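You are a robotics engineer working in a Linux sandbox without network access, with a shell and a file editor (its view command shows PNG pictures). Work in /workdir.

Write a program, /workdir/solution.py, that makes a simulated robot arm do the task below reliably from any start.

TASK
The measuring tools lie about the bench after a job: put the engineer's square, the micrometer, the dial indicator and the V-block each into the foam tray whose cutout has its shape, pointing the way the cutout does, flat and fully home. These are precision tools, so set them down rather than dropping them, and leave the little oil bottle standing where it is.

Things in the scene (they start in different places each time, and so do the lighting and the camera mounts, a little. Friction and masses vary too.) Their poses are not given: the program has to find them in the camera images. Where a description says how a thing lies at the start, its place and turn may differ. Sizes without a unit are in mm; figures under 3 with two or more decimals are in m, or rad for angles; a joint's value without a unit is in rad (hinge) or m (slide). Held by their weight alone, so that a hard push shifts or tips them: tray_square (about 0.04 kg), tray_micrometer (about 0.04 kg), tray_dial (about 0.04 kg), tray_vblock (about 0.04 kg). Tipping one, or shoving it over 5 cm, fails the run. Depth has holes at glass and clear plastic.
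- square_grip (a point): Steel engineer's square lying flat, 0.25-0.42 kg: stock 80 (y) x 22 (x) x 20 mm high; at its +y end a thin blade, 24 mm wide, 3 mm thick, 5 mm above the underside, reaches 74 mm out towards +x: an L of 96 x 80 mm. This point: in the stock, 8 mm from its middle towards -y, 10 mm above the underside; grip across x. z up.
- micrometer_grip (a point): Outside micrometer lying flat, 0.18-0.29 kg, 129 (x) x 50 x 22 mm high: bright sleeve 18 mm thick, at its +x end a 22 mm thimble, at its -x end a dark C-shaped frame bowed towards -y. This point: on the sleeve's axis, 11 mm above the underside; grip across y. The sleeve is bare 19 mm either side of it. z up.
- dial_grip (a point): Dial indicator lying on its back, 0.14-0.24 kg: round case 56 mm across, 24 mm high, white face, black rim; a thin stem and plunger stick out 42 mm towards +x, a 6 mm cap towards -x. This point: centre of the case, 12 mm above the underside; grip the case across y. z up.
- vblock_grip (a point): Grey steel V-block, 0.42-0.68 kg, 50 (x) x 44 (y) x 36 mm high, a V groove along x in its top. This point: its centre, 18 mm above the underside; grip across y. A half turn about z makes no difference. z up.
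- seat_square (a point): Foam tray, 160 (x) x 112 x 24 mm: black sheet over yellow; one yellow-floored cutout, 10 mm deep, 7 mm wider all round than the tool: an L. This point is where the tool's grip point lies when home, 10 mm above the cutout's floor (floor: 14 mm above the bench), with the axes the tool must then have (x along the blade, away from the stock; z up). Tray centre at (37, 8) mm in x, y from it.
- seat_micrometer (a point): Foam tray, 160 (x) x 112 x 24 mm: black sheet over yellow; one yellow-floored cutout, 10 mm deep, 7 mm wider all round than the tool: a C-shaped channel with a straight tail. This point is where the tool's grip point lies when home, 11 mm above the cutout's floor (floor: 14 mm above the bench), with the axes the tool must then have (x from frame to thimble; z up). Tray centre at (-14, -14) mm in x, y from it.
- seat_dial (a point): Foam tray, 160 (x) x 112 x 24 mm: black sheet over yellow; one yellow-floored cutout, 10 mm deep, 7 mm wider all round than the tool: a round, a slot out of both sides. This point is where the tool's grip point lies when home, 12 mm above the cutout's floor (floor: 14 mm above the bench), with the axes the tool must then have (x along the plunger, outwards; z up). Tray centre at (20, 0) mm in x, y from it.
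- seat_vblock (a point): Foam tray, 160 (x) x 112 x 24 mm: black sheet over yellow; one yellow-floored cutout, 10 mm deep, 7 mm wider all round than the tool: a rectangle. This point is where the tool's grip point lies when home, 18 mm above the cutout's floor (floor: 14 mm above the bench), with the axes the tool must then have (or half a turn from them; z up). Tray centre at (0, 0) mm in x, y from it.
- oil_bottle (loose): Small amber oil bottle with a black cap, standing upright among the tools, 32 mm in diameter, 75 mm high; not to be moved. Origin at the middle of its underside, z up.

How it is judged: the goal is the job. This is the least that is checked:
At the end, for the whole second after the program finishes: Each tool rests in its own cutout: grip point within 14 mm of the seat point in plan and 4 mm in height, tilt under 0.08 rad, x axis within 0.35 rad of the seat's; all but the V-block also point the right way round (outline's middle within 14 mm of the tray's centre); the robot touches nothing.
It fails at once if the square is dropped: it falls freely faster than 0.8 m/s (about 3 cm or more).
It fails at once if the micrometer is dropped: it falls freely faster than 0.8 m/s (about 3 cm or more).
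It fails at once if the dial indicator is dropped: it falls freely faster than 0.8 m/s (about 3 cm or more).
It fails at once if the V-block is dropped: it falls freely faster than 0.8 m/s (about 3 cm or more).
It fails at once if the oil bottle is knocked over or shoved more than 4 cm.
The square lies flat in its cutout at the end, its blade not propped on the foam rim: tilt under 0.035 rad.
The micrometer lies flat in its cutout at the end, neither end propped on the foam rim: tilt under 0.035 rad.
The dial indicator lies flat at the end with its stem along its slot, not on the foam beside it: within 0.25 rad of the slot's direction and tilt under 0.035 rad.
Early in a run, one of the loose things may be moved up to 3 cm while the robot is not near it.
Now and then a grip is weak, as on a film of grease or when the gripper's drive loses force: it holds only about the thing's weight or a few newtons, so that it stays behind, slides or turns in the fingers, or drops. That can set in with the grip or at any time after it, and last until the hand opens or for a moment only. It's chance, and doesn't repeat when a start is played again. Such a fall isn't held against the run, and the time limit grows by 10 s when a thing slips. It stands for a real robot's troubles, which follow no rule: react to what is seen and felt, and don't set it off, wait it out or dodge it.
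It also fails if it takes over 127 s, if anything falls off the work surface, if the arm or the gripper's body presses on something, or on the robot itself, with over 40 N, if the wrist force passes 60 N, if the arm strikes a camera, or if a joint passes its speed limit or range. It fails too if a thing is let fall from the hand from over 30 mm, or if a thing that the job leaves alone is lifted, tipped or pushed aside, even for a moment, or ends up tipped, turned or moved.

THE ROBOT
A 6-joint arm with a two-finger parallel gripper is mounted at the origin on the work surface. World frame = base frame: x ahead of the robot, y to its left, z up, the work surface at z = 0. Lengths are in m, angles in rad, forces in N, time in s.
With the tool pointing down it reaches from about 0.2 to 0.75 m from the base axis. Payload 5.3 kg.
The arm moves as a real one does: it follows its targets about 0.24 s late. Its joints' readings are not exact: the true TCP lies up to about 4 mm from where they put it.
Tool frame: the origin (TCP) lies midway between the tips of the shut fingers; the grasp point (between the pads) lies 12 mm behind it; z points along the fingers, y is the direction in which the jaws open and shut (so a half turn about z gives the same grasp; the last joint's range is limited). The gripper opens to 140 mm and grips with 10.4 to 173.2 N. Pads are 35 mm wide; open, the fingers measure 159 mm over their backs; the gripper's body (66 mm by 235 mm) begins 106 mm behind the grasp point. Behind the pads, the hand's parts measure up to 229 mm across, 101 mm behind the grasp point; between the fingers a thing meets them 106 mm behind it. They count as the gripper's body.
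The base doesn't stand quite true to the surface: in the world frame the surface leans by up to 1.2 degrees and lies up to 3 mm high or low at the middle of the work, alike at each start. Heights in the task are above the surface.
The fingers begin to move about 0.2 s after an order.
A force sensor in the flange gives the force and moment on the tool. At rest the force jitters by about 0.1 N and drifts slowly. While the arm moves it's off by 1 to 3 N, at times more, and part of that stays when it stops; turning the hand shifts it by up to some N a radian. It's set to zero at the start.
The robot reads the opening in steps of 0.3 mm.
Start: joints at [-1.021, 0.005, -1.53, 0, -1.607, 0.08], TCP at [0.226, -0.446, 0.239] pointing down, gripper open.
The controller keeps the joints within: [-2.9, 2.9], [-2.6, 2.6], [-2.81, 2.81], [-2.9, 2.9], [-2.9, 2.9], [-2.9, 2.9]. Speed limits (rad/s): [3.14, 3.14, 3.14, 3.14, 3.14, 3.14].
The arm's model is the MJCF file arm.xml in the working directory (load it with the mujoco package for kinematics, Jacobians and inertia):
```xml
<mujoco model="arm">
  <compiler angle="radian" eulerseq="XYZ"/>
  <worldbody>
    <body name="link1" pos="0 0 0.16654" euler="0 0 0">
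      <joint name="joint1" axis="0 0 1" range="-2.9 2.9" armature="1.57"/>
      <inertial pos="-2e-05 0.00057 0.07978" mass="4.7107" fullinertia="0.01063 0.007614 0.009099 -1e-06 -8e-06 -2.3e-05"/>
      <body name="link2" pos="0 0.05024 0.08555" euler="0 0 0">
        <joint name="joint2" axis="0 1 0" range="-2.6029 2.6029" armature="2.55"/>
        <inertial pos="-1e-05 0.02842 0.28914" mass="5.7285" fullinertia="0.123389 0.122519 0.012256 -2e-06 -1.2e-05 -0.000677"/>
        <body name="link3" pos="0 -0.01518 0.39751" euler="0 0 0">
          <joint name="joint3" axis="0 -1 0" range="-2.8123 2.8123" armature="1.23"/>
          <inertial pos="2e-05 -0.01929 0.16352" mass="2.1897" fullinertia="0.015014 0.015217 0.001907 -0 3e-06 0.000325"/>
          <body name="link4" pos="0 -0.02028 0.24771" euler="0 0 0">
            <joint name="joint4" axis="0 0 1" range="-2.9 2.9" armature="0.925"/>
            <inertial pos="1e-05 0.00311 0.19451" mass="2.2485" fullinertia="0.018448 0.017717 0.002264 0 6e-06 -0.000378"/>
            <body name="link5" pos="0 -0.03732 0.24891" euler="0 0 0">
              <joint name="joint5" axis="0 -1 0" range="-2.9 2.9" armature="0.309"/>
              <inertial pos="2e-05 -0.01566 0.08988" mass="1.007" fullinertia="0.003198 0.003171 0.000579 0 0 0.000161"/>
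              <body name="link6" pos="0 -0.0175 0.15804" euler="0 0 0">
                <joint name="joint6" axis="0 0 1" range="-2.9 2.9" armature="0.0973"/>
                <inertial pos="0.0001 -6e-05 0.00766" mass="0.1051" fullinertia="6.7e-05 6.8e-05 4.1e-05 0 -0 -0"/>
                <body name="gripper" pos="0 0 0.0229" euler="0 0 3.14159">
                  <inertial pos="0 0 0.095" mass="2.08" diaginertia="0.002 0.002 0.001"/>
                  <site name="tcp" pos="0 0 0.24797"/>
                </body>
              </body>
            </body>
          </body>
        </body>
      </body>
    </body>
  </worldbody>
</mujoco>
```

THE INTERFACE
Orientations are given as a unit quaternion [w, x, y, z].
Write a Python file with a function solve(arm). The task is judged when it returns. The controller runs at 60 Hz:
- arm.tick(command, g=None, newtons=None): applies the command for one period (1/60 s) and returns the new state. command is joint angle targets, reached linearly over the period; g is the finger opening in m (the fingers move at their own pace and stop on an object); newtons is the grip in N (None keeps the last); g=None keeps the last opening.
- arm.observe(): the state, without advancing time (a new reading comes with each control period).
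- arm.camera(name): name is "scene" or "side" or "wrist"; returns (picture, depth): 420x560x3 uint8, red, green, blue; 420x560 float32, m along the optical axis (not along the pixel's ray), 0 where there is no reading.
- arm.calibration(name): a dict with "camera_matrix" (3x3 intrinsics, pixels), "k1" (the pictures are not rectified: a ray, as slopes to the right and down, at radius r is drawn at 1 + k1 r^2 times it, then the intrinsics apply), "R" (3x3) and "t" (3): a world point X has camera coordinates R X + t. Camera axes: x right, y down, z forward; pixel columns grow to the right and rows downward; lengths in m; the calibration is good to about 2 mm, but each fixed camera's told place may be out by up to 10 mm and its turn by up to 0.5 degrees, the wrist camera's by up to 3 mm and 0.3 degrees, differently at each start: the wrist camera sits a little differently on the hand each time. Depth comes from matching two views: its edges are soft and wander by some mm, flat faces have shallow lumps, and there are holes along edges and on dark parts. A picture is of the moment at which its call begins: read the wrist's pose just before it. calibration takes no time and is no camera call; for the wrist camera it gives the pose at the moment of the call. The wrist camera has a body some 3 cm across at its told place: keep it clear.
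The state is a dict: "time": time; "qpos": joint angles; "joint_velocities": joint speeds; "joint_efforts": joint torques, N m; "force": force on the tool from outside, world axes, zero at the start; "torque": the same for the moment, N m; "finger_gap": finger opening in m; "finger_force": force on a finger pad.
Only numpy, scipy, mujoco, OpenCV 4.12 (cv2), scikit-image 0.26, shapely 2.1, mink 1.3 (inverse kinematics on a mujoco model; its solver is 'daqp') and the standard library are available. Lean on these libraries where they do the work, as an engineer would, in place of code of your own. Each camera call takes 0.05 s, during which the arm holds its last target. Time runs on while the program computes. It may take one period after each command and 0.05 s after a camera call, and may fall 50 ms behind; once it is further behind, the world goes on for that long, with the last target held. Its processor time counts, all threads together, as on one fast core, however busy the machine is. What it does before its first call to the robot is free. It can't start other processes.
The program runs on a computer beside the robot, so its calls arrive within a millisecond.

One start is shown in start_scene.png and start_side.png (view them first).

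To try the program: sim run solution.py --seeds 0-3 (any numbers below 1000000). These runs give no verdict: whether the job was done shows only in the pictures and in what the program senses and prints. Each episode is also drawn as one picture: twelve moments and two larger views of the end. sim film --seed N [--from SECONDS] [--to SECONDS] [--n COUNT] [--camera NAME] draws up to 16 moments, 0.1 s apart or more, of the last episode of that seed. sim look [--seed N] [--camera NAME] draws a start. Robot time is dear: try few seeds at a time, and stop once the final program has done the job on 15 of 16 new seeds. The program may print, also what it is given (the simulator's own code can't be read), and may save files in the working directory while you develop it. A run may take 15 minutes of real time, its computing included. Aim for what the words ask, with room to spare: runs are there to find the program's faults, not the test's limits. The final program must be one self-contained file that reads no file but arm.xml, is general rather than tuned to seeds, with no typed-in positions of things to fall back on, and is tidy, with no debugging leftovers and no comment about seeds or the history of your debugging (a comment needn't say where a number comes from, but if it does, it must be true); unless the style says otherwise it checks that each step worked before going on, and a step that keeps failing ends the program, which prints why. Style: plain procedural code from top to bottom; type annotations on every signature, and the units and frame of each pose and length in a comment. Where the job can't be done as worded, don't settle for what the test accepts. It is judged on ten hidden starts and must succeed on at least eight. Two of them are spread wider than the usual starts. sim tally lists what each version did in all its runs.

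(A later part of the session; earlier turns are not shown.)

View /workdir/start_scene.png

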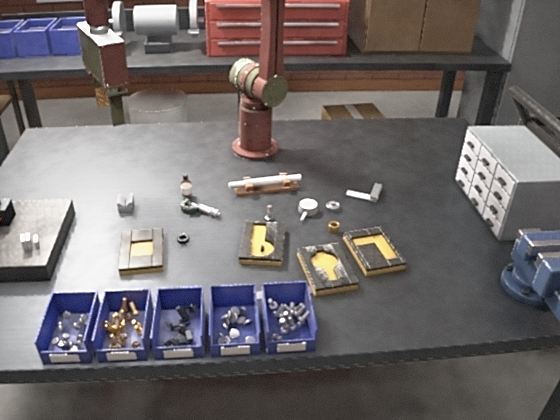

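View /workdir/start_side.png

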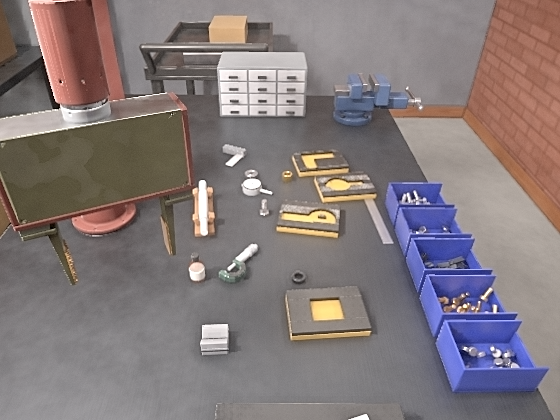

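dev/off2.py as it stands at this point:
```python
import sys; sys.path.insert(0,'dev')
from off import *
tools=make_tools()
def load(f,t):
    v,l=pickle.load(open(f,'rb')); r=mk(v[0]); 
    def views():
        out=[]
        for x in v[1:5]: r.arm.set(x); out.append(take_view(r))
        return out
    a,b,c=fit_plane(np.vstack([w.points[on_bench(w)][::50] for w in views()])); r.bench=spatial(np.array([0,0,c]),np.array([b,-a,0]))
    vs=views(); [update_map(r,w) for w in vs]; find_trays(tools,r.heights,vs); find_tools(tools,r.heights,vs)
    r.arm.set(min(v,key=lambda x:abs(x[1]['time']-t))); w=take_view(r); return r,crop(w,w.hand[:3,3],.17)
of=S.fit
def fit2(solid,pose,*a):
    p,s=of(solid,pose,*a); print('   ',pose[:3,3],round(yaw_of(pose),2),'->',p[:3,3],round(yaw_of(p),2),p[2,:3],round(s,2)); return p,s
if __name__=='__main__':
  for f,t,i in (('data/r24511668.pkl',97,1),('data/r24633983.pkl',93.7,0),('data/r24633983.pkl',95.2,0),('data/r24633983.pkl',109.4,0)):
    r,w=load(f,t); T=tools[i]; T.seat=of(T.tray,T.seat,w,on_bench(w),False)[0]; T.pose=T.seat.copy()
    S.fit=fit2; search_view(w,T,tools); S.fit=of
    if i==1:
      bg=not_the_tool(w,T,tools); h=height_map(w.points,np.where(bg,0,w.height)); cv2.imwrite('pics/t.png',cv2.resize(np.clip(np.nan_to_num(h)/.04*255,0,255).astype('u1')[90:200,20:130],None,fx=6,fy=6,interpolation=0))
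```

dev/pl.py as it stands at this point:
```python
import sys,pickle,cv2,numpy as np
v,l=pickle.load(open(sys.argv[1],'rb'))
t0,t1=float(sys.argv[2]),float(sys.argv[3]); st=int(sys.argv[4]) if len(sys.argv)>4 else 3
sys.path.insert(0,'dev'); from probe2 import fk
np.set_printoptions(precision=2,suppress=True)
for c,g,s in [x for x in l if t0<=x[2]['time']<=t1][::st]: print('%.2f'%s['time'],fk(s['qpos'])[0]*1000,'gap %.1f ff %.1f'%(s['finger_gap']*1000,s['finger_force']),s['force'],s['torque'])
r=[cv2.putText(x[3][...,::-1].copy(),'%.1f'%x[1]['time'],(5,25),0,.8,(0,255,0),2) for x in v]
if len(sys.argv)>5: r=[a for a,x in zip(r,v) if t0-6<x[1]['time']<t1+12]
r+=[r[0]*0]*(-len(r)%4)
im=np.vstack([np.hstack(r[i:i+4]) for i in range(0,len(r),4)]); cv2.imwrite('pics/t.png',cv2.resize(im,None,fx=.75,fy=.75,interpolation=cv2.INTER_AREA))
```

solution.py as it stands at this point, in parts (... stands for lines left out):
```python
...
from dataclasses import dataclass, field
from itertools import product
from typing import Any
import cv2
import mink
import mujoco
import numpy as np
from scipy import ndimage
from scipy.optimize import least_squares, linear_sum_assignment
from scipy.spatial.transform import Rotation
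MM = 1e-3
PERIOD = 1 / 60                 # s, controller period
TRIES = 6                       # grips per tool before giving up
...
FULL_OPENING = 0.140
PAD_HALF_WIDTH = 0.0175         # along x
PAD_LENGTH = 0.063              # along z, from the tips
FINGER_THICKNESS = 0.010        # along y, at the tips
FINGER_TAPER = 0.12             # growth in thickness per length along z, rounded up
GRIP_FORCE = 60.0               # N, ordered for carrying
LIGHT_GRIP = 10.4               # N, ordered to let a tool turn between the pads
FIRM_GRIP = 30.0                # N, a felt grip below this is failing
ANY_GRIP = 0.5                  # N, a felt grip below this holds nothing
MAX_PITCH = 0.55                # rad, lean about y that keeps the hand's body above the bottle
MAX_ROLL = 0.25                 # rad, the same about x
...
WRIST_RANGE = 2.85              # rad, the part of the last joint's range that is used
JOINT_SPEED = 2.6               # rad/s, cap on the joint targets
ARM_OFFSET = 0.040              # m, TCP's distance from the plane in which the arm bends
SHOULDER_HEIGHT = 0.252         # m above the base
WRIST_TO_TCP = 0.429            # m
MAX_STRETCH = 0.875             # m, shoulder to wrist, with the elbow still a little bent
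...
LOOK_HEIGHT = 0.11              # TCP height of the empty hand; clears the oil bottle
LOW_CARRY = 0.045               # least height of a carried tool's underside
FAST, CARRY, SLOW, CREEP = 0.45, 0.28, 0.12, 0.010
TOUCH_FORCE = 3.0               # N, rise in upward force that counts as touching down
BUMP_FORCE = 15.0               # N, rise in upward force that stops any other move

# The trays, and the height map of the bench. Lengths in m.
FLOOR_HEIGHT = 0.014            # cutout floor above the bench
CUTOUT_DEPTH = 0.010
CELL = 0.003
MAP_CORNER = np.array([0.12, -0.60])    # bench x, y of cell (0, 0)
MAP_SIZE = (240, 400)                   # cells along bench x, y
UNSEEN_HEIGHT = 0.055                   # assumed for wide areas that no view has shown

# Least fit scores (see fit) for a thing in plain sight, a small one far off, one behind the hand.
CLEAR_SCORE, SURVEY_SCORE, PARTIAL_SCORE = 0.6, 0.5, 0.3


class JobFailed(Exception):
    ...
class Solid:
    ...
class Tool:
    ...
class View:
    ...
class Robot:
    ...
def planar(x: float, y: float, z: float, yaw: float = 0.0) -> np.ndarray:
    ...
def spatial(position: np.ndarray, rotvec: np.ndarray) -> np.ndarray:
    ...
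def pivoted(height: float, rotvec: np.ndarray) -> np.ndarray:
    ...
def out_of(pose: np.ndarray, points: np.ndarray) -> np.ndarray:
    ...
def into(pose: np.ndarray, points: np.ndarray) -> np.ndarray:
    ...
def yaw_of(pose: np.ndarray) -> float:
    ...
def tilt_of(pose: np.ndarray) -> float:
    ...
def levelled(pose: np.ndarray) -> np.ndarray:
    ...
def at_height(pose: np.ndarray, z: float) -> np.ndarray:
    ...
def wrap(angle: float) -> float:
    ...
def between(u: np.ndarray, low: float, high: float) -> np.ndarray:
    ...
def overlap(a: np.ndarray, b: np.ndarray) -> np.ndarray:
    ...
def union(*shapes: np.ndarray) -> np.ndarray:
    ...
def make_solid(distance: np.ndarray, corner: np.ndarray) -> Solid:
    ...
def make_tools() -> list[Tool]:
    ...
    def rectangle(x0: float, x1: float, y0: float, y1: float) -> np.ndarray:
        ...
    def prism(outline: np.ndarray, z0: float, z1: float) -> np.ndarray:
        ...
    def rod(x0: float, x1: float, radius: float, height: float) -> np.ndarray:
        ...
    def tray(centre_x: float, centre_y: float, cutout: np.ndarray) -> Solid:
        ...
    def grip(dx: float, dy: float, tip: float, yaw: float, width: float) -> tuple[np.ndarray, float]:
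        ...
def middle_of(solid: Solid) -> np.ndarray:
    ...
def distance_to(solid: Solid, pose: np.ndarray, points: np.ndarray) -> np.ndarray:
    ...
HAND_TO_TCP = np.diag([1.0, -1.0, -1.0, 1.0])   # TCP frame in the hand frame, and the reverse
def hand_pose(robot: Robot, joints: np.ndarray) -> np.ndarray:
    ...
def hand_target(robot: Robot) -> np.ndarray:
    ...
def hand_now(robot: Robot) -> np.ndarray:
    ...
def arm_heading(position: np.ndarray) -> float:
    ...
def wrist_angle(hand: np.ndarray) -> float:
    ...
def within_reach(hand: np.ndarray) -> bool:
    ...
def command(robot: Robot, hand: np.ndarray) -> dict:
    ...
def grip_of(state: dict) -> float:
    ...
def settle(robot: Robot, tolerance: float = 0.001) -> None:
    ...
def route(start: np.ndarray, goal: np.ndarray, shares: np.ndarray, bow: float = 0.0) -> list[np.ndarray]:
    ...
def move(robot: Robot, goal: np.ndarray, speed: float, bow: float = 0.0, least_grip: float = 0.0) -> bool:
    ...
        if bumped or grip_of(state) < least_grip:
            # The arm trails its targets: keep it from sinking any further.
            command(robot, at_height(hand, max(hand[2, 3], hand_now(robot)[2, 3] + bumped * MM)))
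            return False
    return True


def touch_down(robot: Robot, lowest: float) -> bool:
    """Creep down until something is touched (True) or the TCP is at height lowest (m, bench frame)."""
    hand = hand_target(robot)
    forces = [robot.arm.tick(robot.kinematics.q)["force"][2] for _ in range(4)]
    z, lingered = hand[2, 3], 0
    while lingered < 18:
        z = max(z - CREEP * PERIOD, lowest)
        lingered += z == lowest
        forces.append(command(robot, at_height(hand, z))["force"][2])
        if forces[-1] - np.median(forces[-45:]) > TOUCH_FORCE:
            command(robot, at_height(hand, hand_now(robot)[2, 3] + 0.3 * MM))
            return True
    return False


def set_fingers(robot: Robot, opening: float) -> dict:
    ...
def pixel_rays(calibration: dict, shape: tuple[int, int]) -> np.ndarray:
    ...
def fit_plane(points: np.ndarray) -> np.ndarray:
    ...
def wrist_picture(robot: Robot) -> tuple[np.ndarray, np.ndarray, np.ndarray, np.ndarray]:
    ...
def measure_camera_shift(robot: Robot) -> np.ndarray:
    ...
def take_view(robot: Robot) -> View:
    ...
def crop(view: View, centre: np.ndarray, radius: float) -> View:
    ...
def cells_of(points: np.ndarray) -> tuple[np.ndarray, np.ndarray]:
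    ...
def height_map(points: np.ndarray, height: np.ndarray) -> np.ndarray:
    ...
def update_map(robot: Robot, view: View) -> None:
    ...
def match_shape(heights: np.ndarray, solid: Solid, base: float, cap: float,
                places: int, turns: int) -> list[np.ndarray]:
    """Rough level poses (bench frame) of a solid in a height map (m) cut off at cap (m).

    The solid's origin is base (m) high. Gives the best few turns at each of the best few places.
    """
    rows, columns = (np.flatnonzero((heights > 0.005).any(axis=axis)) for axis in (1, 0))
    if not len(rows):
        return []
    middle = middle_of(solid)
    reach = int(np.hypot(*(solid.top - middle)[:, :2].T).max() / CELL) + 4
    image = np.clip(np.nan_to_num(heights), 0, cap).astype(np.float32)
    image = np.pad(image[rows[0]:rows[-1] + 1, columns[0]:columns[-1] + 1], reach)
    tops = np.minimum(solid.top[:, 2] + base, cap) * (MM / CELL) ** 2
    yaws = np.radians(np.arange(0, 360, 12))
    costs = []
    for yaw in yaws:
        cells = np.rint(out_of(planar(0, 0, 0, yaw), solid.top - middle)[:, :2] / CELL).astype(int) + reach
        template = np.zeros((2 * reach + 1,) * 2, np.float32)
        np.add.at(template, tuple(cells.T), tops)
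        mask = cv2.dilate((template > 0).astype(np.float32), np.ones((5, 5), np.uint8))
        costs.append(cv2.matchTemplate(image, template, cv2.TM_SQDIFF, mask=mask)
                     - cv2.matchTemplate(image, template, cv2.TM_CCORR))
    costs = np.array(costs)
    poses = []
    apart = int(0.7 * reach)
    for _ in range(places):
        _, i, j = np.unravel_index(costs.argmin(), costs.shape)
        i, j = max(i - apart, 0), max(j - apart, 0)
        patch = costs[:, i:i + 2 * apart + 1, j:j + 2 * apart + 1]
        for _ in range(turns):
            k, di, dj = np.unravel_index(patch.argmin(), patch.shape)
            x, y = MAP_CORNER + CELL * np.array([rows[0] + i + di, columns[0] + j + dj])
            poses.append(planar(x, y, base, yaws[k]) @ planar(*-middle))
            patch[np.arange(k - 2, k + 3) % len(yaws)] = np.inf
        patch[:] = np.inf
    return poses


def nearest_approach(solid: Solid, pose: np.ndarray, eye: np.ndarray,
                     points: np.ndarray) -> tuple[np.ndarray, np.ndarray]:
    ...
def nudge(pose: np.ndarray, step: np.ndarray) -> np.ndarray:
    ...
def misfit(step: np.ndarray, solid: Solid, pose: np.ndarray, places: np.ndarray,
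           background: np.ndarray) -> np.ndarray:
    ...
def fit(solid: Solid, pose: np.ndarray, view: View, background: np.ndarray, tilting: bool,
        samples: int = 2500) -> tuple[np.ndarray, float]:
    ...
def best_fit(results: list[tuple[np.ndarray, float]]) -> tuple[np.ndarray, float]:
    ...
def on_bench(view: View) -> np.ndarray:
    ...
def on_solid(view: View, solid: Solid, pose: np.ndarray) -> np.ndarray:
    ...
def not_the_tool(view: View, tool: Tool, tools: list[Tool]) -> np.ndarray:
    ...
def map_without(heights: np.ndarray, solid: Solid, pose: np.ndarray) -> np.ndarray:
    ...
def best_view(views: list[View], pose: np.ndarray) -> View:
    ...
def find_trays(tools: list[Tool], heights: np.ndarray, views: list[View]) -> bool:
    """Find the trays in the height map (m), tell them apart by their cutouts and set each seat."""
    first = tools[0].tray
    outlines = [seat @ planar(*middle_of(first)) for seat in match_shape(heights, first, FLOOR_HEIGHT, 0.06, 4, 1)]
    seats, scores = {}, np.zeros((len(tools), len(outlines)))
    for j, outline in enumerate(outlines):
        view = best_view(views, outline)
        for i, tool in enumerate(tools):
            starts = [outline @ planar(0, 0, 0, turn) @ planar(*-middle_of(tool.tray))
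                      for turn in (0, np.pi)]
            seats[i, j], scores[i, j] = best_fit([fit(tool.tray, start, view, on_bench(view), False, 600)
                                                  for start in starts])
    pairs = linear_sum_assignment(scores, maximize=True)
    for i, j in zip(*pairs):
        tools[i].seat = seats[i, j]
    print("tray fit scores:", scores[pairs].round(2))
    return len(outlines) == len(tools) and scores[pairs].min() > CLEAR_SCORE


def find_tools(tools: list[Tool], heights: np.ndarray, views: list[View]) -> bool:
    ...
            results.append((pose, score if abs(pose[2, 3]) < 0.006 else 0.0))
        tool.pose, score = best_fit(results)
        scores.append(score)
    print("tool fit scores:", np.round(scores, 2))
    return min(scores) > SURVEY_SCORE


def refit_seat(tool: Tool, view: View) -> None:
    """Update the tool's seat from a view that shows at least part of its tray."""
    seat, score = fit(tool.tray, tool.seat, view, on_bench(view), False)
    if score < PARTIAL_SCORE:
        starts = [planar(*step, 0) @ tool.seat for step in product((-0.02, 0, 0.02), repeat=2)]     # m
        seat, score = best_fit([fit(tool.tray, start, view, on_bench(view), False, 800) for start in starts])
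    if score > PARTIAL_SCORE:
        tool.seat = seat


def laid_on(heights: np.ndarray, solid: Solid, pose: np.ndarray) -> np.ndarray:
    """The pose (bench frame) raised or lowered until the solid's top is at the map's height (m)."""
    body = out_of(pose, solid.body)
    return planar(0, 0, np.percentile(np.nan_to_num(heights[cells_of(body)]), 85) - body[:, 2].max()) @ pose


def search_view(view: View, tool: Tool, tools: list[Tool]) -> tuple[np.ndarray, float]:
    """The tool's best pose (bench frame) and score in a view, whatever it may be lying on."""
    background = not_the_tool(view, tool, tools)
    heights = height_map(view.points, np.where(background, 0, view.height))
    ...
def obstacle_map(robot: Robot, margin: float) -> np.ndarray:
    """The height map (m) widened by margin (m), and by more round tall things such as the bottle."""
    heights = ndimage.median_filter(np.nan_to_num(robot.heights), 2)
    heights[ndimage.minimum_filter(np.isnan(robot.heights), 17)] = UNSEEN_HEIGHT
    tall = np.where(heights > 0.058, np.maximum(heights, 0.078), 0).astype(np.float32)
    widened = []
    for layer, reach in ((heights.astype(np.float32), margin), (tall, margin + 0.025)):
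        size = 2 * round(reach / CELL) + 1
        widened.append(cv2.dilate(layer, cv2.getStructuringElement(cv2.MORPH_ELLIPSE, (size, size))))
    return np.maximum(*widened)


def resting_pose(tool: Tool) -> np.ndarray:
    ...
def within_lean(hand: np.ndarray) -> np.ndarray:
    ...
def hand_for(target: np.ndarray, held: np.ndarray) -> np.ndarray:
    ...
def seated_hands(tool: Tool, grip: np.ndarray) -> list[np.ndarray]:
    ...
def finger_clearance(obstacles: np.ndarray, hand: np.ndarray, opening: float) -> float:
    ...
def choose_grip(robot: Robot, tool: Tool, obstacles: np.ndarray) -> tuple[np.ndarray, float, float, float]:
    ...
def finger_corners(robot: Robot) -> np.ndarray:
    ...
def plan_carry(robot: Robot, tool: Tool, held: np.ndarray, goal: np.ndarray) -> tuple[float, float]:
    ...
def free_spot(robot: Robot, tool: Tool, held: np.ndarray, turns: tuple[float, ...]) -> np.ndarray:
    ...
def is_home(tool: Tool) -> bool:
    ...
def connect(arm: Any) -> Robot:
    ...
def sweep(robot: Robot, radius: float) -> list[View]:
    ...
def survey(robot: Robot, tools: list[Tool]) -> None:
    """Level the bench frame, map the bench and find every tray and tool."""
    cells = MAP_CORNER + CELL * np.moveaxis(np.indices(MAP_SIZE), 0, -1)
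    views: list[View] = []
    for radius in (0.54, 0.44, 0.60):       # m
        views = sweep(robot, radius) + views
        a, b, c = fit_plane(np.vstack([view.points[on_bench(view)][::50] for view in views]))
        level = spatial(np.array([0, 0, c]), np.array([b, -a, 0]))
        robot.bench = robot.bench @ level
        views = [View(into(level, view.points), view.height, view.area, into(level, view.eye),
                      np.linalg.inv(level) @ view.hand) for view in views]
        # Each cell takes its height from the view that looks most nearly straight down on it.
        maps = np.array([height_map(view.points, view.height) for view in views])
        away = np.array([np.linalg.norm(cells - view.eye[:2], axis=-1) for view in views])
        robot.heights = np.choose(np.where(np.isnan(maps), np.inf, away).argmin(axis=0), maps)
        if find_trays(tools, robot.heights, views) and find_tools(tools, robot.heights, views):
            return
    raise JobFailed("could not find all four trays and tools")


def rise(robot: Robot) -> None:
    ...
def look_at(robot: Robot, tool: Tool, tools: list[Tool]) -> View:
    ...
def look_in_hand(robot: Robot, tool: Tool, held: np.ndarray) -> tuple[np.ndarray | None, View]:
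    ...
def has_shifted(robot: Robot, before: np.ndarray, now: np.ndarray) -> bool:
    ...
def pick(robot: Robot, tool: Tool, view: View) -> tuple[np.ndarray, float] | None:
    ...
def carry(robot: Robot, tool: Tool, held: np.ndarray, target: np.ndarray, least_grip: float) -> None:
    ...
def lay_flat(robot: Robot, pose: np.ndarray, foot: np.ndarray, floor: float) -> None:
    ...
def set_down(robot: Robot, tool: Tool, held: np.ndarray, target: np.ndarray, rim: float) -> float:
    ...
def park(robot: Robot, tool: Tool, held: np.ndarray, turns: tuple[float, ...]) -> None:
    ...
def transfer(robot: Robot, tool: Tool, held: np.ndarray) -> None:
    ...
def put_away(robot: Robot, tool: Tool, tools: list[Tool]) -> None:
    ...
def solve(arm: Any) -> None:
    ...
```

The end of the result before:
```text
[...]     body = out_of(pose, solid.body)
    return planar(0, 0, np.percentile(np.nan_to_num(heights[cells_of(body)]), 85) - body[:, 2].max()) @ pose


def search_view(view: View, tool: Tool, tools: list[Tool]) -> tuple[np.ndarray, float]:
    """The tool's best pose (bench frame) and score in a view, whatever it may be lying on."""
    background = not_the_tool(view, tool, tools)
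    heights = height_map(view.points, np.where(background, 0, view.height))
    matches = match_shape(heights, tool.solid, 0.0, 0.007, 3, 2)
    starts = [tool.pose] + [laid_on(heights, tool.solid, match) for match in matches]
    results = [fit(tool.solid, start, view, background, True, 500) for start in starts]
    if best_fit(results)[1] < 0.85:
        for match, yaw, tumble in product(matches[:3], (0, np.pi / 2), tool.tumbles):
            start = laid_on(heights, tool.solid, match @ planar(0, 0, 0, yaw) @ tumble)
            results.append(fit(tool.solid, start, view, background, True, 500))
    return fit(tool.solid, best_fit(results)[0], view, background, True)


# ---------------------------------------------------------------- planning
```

```bash
cd /workdir; cat > dev/off3.py <<'E'
import sys; sys.path.insert(0,'dev')
from off2 import *
for f,cases in (('data/r24286053.pkl',((18.3,0),(31.6,2),(44.9,3),(59.0,1))),('data/r24287690.pkl',((18.3,2),(31.9,0),(46.5,3),(62.2,1)))):
  for t,i in cases:
    r,w=load(f,t); T=tools[i]; refit_seat(T,w); true=T.seat.copy(); e=[]
    for a in np.arange(10)*.628:
        T.seat=planar(.03*np.cos(a),.03*np.sin(a),0)@true@planar(0,0,0,.15*np.sin(3*a)); refit_seat(T,w); e.append(np.linalg.norm((T.seat-true)[:3,3])*1000)
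    print(T.name,np.round(e,1))
E
python dev/off3.py | grep -v scores
```

```text
V-block [0.2 0.3 0.1 0.5 0.2 0.3 0.2 0.2 0.1 0.2]
square [0.1 0.1 3.8 1.9 0.6 0.5 0.6 0.1 0.4 0.1]
micrometer [ 0.1  0.2  0.3  0.5  0.5 15.3  0.2  0.1  0.2  0.2]
dial indicator [0.4 0.3 0.4 0.4 0.2 0.4 0.4 0.6 0.6 0.4]
square [0.4 1.3 3.2 2.8 0.1 0.3 0.1 0.  0.2 0.4]
V-block [0.4 0.4 0.3 0.5 1.  1.  0.8 0.4 0.3 0.1]
micrometer [14.4  3.1  0.1  0.3  0.3  0.2  0.3  0.1  0.4  1. ]
dial indicator [0.3 0.2 0.1 0.2 0.2 1.5 1.  0.1 0.1 0.1]
```

```bash
cd /workdir; python - <<'E'
exec(open('dev/ed.py').read())
section("def refit_seat(","def laid_on(",'''def refit_seat(tool: Tool, view: View) -> None:
    """Update the tool's seat from a view that shows at least part of its tray."""
    for _ in range(3):
        seat, score = fit(tool.tray, tool.seat, view, on_bench(view), False)
        if score < PARTIAL_SCORE:
            starts = [planar(*step, 0) @ tool.seat for step in product((-0.02, 0, 0.02), repeat=2)]     # m
            seat, score = best_fit([fit(tool.tray, start, view, on_bench(view), False, 800) for start in starts])
        if score < PARTIAL_SCORE:
            return
        moved, tool.seat = np.hypot(*(seat - tool.seat)[:2, 3]), seat
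        if moved < 4 * MM:
            return


''')
rep("        costs.append(cv2.matchTemplate(image","        # Mismatch in and just round the outline, less a credit for what the outline covers.\n        costs.append(cv2.matchTemplate(image")
rep('''def touch_down(robot: Robot, lowest: float) -> bool:
    """Creep down until something is touched (True) or the TCP is at height lowest (m, bench frame)."""''','''def touch_down(robot: Robot, lowest: float) -> None:
    """Creep down until something is touched or the TCP is at height lowest (m, bench frame)."""''')
rep("""+ 0.3 * MM))
            return True
    return False
""","""+ 0.3 * MM))     # ease off
            return
""")
rep("    while lingered < 18:\n","    while lingered < 18:        # periods, for the arm to catch up with its last target\n")
rep("    for j, outline in enumerate(outlines):\n        view","    for j, outline in enumerate(outlines):      # each a tray centre's pose, bench frame\n        view")
save()
E
python dev/off3.py | grep -v scores; sim run solution.py --seeds 100-107
```

```text
V-block [0.3 0.3 0.4 0.3 0.1 0.4 0.1 0.1 0.3 0.1]
square [0.1 0.2 0.1 0.  0.1 0.2 0.1 0.1 0.2 0.2]
micrometer [0.2 0.1 0.2 0.4 0.2 0.2 0.1 0.2 0.1 0.2]
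dial indicator [0.6 0.4 0.5 0.2 0.  0.1 0.3 0.4 0.1 0.3]
square [0.4 0.3 0.1 0.2 0.2 0.3 0.4 0.3 0.2 0.2]
V-block [0.3 0.5 0.2 0.3 0.4 0.2 0.2 0.3 0.4 0.2]
micrometer [0.1 0.1 0.2 0.1 0.2 0.1 0.1 0.1 0.  0.2]
dial indicator [0.1 0.2 0.4 0.3 0.2 0.1 0.3 0.2 0.2 0.3]
seed 100: ran (69.44 s, 11.09 s of it while the program computed)
  peaks (forces smoothed over 0.04 s; joint_speed as a share of its limit): {'wrist_N': 5.88, 'joint_speed': 0.73}
  printed:
    tray fit scores: [0.82 0.78 0.84 0.8 ]
    tool fit scores: [0.99 0.72 0.95 1.04]
    square: home at 24.0 s, 0.2 mm from the seat, tilt 0.008 rad
    micrometer: home at 40.9 s, 0.1 mm from the seat, tilt 0.014 rad
    dial indicator: home at 54.6 s, 0.3 mm from the seat, tilt 0.005 rad
    V-block: home at 68.1 s, 0.4 mm from the seat, tilt 0.006 rad
    all four tools are home
seed 101: ran (67.13 s, 10.79 s of it while the program computed)
  peaks (forces smoothed over 0.04 s; joint_speed as a share of its limit): {'wrist_N': 6.24, 'joint_speed': 0.75}
  printed:
    tray fit scores: [0.81 0.86 0.78 0.8 ]
    tool fit scores: [1.01 0.74 0.9  1.01]
    V-block: home at 23.3 s, 1.4 mm from the seat, tilt 0.003 rad
    dial indicator: home at 37.1 s, 0.8 mm from the seat, tilt 0.006 rad
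    micrometer: home at 51.8 s, 0.3 mm from the seat, tilt 0.018 rad
    square: home at 65.8 s, 0.9 mm from the seat, tilt 0.002 rad
    all four tools are home
seed 102: ran (68.79 s, 11.19 s of it while the program computed)
  peaks (forces smoothed over 0.04 s; joint_speed as a share of its limit): {'wrist_N': 11.52, 'joint_speed': 0.75}
  printed:
    tray fit scores: [0.82 0.8  0.83 0.78]
    tool fit scores: [1.   0.74 0.97 0.95]
    micrometer: home at 24.6 s, 0.8 mm from the seat, tilt 0.011 rad
    V-block: home at 39.0 s, 0.7 mm from the seat, tilt 0.005 rad
    dial indicator: home at 52.1 s, 0.7 mm from the seat, tilt 0.004 rad
    square: home at 67.5 s, 2.2 mm from the seat, tilt 0.004 rad
    all four tools are home
seed 103: ran (70.07 s, 11.13 s of it while the program computed)
  peaks (forces smoothed over 0.04 s; joint_speed as a share of its limit): {'wrist_N': 7.14, 'joint_speed': 0.58}
  printed:
    tray fit scores: [0.87 0.85 0.85 0.81]
    tool fit scores: [0.94 0.8  0.96 1.12]
    V-block: home at 23.6 s, 0.3 mm from the seat, tilt 0.007 rad
    square: home at 38.4 s, 0.1 mm from the seat, tilt 0.002 rad
    micrometer: home at 54.1 s, 0.6 mm from the seat, tilt 0.018 rad
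    dial indicator: home at 68.8 s, 0.5 mm from the seat, tilt 0.006 rad
    all four tools are home
seed 104: ran (67.26 s, 11.18 s of it while the program computed)
  peaks (forces smoothed over 0.04 s; joint_speed as a share of its limit): {'wrist_N': 8.05, 'joint_speed': 0.6}
  printed:
    tray fit scores: [0.81 0.84 0.81 0.81]
    tool fit scores: [0.88 0.83 0.91 1.  ]
    V-block: home at 22.9 s, 0.9 mm from the seat, tilt 0.001 rad
    square: home at 36.7 s, 1.2 mm from the seat, tilt 0.005 rad
    micrometer: home at 51.5 s, 0.0 mm from the seat, tilt 0.009 rad
    dial indicator: home at 66.0 s, 1.1 mm from the seat, tilt 0.013 rad
    all four tools are home
seed 105: ran (66.19 s, 10.97 s of it while the program computed)
  peaks (forces smoothed over 0.04 s; joint_speed as a share of its limit): {'wrist_N': 7.11, 'joint_speed': 0.77}
  printed:
    tray fit scores: [0.84 0.85 0.84 0.82]
    tool fit scores: [0.91 0.97 0.98 0.8 ]
    micrometer: home at 22.9 s, 0.3 mm from the seat, tilt 0.021 rad
    V-block: home at 36.9 s, 0.7 mm from the seat, tilt 0.001 rad
    square: home at 51.2 s, 0.2 mm from the seat, tilt 0.001 rad
    dial indicator: home at 64.9 s, 0.2 mm from the seat, tilt 0.004 rad
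    all four tools are home
seed 106: ran (87.9 s, 15.95 s of it while the program computed)
  peaks (forces smoothed over 0.04 s; joint_speed as a share of its limit): {'wrist_N': 17.12, 'joint_speed': 0.78}
  printed:
    tray fit scores: [0.84 0.81 0.79 0.8 ]
    tool fit scores: [0.   0.77 0.92 1.1 ]
    tray fit scores: [0.87 0.8  0.8  0.79]
    tool fit scores: [1.17 0.69 0.92 0.98]
    V-block: home at 32.3 s, 0.5 mm from the seat, tilt 0.005 rad
    square: home at 46.9 s, 0.4 mm from the seat, tilt 0.000 rad
    dial indicator: home at 63.5 s, 0.9 mm from the seat, tilt 0.005 rad
    micrometer: the grip is giving way, putting it back
    micrometer: home at 86.6 s, 0.4 mm from the seat, tilt 0.008 rad
    all four tools are home
seed 107: ran (68.22 s, 10.85 s of it while the program computed)
  peaks (forces smoothed over 0.04 s; joint_speed as a share of its limit): {'wrist_N': 7.75, 'joint_speed': 0.68}
  printed:
    tray fit scores: [0.86 0.77 0.84 0.82]
    tool fit scores: [0.95 0.91 1.02 1.06]
    dial indicator: home at 22.6 s, 0.7 mm from the seat, tilt 0.005 rad
    square: home at 37.0 s, 0.3 mm from the seat, tilt 0.008 rad
    micrometer: home at 52.1 s, 0.4 mm from the seat, tilt 0.012 rad
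    V-block: home at 66.9 s, 0.6 mm from the seat, tilt 0.006 rad
    all four tools are home
seed 100 drawn, picture: /workdir/pics/film_32_100.png
seed 101 drawn, picture: /workdir/pics/film_32_101.png
seed 102 drawn, picture: /workdir/pics/film_32_102.png
seed 103 drawn, picture: /workdir/pics/film_32_103.png
seed 104 drawn, picture: /workdir/pics/film_32_104.png
seed 105 drawn, picture: /workdir/pics/film_32_105.png
seed 106 drawn, picture: /workdir/pics/film_32_106.png
seed 107 drawn, picture: /workdir/pics/film_32_107.png
8 run
```

```bash
cd /workdir; (cat dev/rec.py; echo '
def stop(*a): raise S.JobFailed("survey only")
S.put_away=stop') > dev/surv.py; sim run dev/surv.py --seeds 106 | tee /tmp/o; f=$(grep -o "data/r.*pkl" /tmp/o); python dev/pl.py $f 0 0 6 1
```

View /workdir/pics/t.png

View /workdir/pics/film_32_106.png

```text
seed 106: ran (18.12 s, 7.56 s of it while the program computed)
  peaks (forces smoothed over 0.04 s; joint_speed as a share of its limit): {'wrist_N': 3.38, 'joint_speed': 0.32}
  printed:
      5.0 tray fit scores: [0.84 0.81 0.79 0.8 ]
      5.0 tool fit scores: [0.   0.77 0.92 1.1 ]
     13.2 tray fit scores: [0.86 0.8  0.79 0.77]
     13.2 tool fit scores: [1.09 0.73 0.92 0.96]
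     13.2 stopped: survey only
    data/r25837271.pkl
seed 106 drawn, picture: /workdir/pics/film_33_106.png
1 run
```

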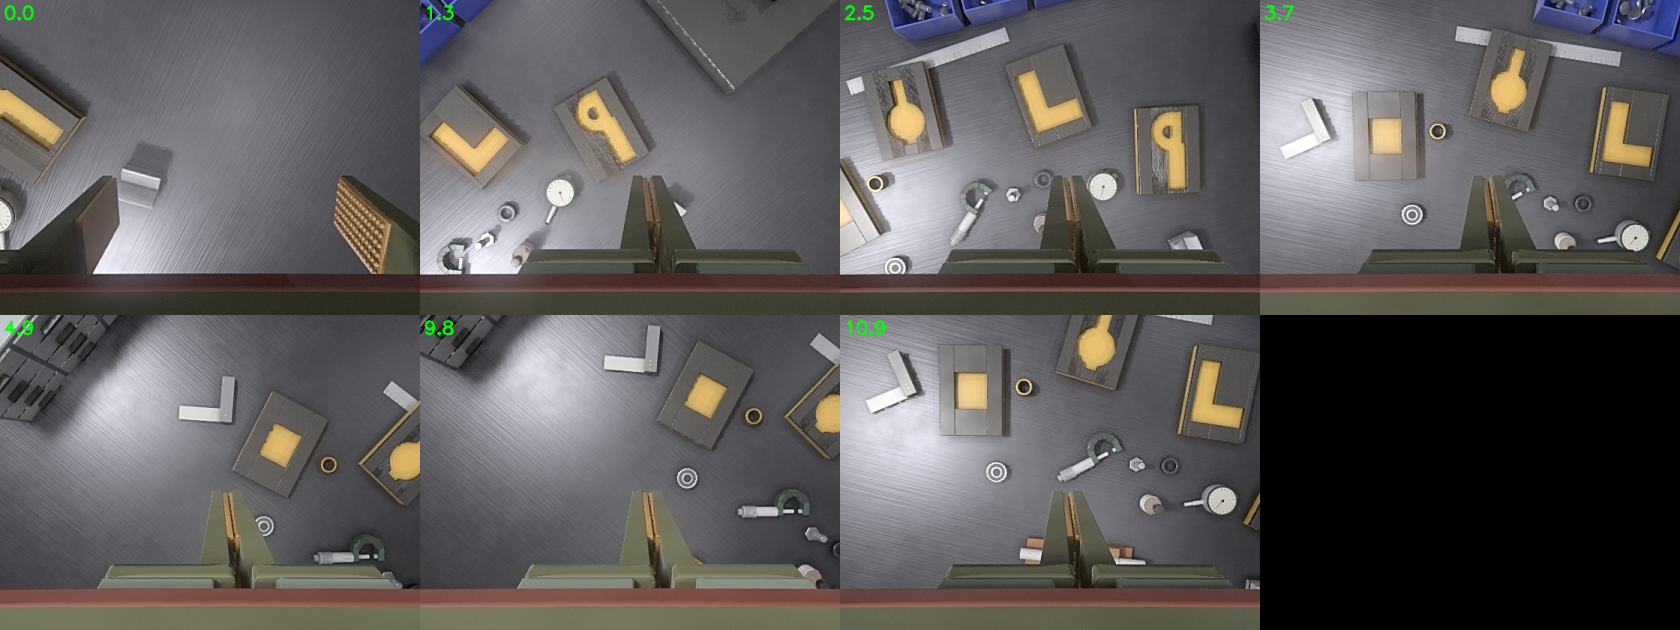

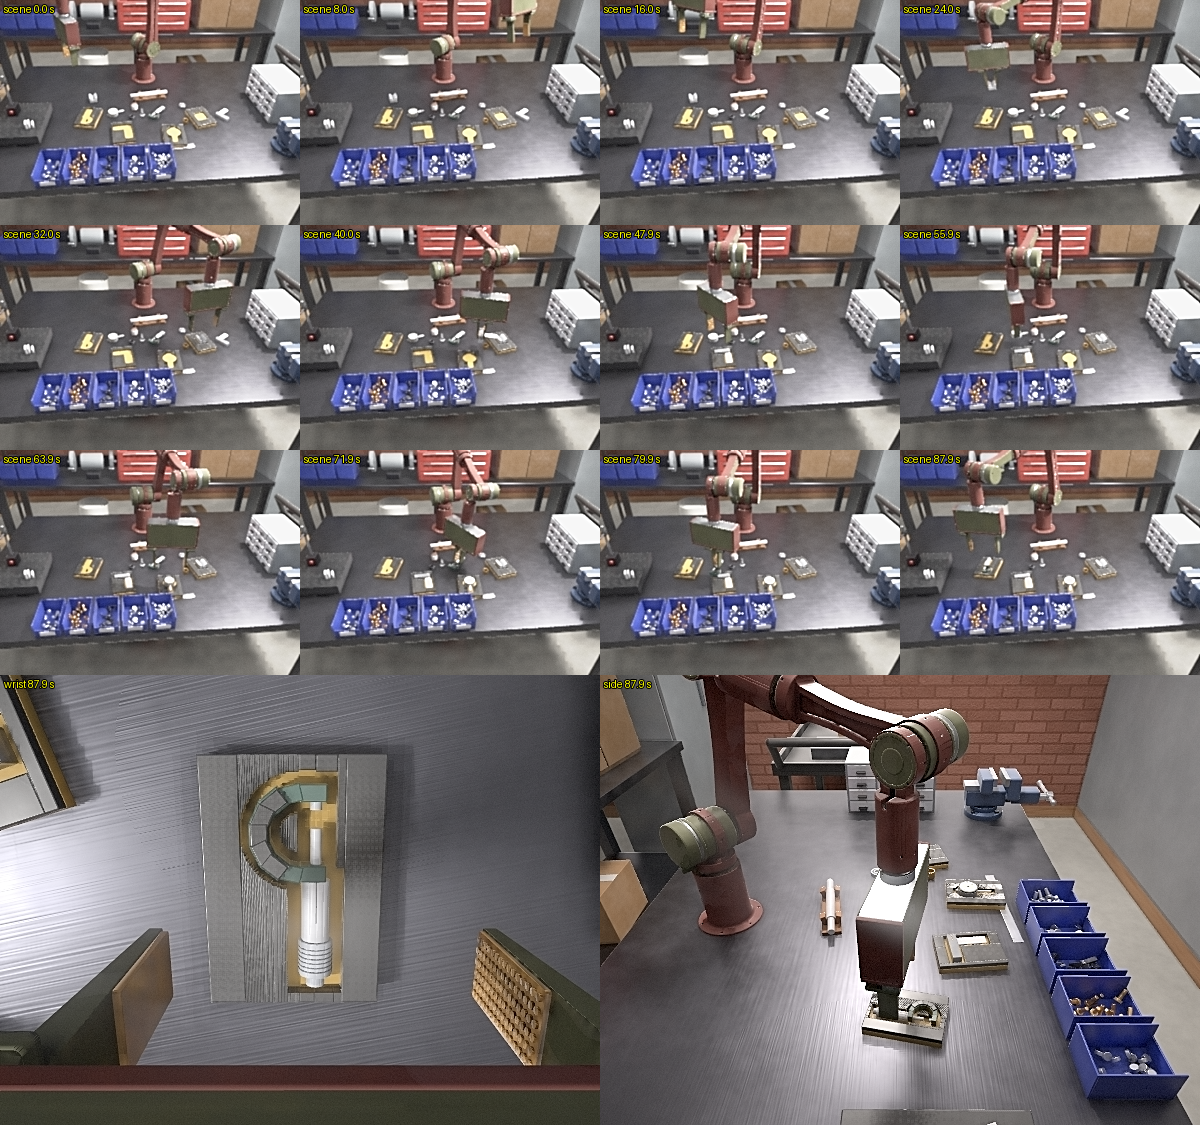

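```bash
cd /workdir; python - <<'E'
exec(open('dev/ed.py').read())
rep("UNSEEN_HEIGHT = 0.055                   # assumed for wide areas that no view has shown","""BOTTLE_HEIGHT = 0.078                   # with a margin; also assumed for wide areas never seen
TALL = 0.058                            # anything higher than this may be the bottle""")
rep("= UNSEEN_HEIGHT","= BOTTLE_HEIGHT")
rep("np.where(heights > 0.058, np.maximum(heights, 0.078), 0)","np.where(heights > TALL, np.maximum(heights, BOTTLE_HEIGHT), 0)")
rep("""    for radius in (0.54, 0.44, 0.60):       # m
        views = sweep(robot, radius) + views
""","""    for radii in ((0.55, 0.44), (0.60,), (0.49,)):      # m; the later sweeps only if something is missing
        for radius in radii:
            views = sweep(robot, radius) + views
""")
rep("""find_tools(tools, robot.heights, views):
            return
""","""find_tools(tools, robot.heights, views):
            highest = np.nan_to_num(maps).max(axis=0)
            robot.heights = np.where(highest > TALL, highest, robot.heights)
            return
""")
save()
E
awk 'length>120{print FILENAME": "FNR}' solution.py; sim run solution.py --seeds 200-207
```

```text
seed 200: ran (73.95 s, 10.93 s of it while the program computed)
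  peaks (forces smoothed over 0.04 s; joint_speed as a share of its limit): {'wrist_N': 6.49, 'joint_speed': 0.77}
  printed:
    tray fit scores: [0.83 0.84 0.86 0.81]
    tool fit scores: [1.03 0.78 0.93 0.94]
    dial indicator: home at 27.6 s, 0.5 mm from the seat, tilt 0.004 rad
    square: home at 42.8 s, 0.1 mm from the seat, tilt 0.011 rad
    micrometer: home at 59.1 s, 0.6 mm from the seat, tilt 0.009 rad
    V-block: home at 72.7 s, 0.5 mm from the seat, tilt 0.005 rad
    all four tools are home
seed 201: ran (73.95 s, 11.53 s of it while the program computed)
  peaks (forces smoothed over 0.04 s; joint_speed as a share of its limit): {'wrist_N': 6.71, 'joint_speed': 0.7}
  printed:
    tray fit scores: [0.87 0.78 0.74 0.81]
    tool fit scores: [1.1  0.82 0.89 0.94]
    square: home at 28.3 s, 0.7 mm from the seat, tilt 0.003 rad
    V-block: home at 42.2 s, 0.3 mm from the seat, tilt 0.005 rad
    dial indicator: home at 56.8 s, 1.0 mm from the seat, tilt 0.005 rad
    micrometer: home at 72.7 s, 0.4 mm from the seat, tilt 0.016 rad
    all four tools are home
seed 202: ran (81.29 s, 11.96 s of it while the program computed)
  peaks (forces smoothed over 0.04 s; joint_speed as a share of its limit): {'wrist_N': 7.55, 'joint_speed': 0.72}
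  printed:
    tray fit scores: [0.82 0.82 0.8  0.84]
    tool fit scores: [1.01 0.85 0.95 0.95]
    dial indicator: the grip is giving way, putting it back
    dial indicator: home at 34.7 s, 0.3 mm from the seat, tilt 0.010 rad
    square: home at 49.7 s, 0.6 mm from the seat, tilt 0.000 rad
    micrometer: home at 63.8 s, 0.2 mm from the seat, tilt 0.013 rad
    V-block: home at 80.0 s, 0.5 mm from the seat, tilt 0.004 rad
    all four tools are home
seed 203: ran (87.85 s, 12.6 s of it while the program computed)
  peaks (forces smoothed over 0.04 s; joint_speed as a share of its limit): {'wrist_N': 25.92, 'joint_speed': 0.76}
  printed:
    tray fit scores: [0.82 0.85 0.8  0.81]
    tool fit scores: [1.01 0.67 0.9  0.92]
    micrometer: the grip is giving way, putting it back
    micrometer: the grip is giving way, putting it back
    micrometer: home at 44.2 s, 0.5 mm from the seat, tilt 0.011 rad
    dial indicator: home at 57.6 s, 0.7 mm from the seat, tilt 0.008 rad
    V-block: home at 71.0 s, 1.0 mm from the seat, tilt 0.005 rad
    square: home at 86.5 s, 0.6 mm from the seat, tilt 0.004 rad
    all four tools are home
seed 204: ran (84.37 s, 12.12 s of it while the program computed)
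  peaks (forces smoothed over 0.04 s; joint_speed as a share of its limit): {'wrist_N': 11.08, 'joint_speed': 0.77}
  printed:
    tray fit scores: [0.81 0.8  0.86 0.81]
    tool fit scores: [1.04 0.79 0.89 0.94]
    dial indicator: home at 28.4 s, 0.4 mm from the seat, tilt 0.007 rad
    V-block: home at 43.7 s, 0.6 mm from the seat, tilt 0.001 rad
    square: home at 58.8 s, 1.1 mm from the seat, tilt 0.005 rad
    micrometer: slipped out of the fingers
    micrometer: home at 83.1 s, 1.0 mm from the seat, tilt 0.010 rad
    all four tools are home
seed 205: ran (75.37 s, 11.63 s of it while the program computed)
  peaks (forces smoothed over 0.04 s; joint_speed as a share of its limit): {'wrist_N': 7.58, 'joint_speed': 0.75}
  printed:
    tray fit scores: [0.84 0.89 0.81 0.79]
    tool fit scores: [1.09 0.76 0.98 1.  ]
    micrometer: home at 28.5 s, 0.3 mm from the seat, tilt 0.009 rad
    V-block: home at 44.3 s, 0.9 mm from the seat, tilt 0.005 rad
    dial indicator: home at 59.4 s, 0.7 mm from the seat, tilt 0.007 rad
    square: home at 74.1 s, 0.3 mm from the seat, tilt 0.006 rad
    all four tools are home
seed 206: ran (94.4 s, 13.2 s of it while the program computed)
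  peaks (forces smoothed over 0.04 s; joint_speed as a share of its limit): {'wrist_N': 7.97, 'joint_speed': 0.73}
  printed:
    tray fit scores: [0.8  0.81 0.85 0.8 ]
    tool fit scores: [0.95 0.78 0.93 0.95]
    V-block: slipped out of the fingers
    V-block: home at 35.8 s, 0.7 mm from the seat, tilt 0.005 rad
    micrometer: the wrist cannot turn far enough, regripping on the bench
    micrometer: home at 63.6 s, 0.3 mm from the seat, tilt 0.015 rad
    square: home at 79.0 s, 0.6 mm from the seat, tilt 0.006 rad
    dial indicator: home at 93.1 s, 0.0 mm from the seat, tilt 0.007 rad
    all four tools are home
seed 207: ran (83.03 s, 11.99 s of it while the program computed)
  peaks (forces smoothed over 0.04 s; joint_speed as a share of its limit): {'wrist_N': 6.33, 'joint_speed': 0.79}
  printed:
    tray fit scores: [0.83 0.85 0.82 0.81]
    tool fit scores: [0.96 0.81 0.94 0.96]
    dial indicator: home at 28.7 s, 0.2 mm from the seat, tilt 0.010 rad
    micrometer: home at 44.0 s, 0.8 mm from the seat, tilt 0.016 rad
    square: the grip is giving way, putting it back
    square: home at 67.9 s, 0.4 mm from the seat, tilt 0.004 rad
    V-block: home at 81.7 s, 0.5 mm from the seat, tilt 0.002 rad
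    all four tools are home
seed 200 drawn, picture: /workdir/pics/film_41_200.png
seed 201 drawn, picture: /workdir/pics/film_41_201.png
seed 202 drawn, picture: /workdir/pics/film_41_202.png
seed 203 drawn, picture: /workdir/pics/film_41_203.png
seed 204 drawn, picture: /workdir/pics/film_41_204.png
seed 205 drawn, picture: /workdir/pics/film_41_205.png
seed 206 drawn, picture: /workdir/pics/film_41_206.png
seed 207 drawn, picture: /workdir/pics/film_41_207.png
8 run
```

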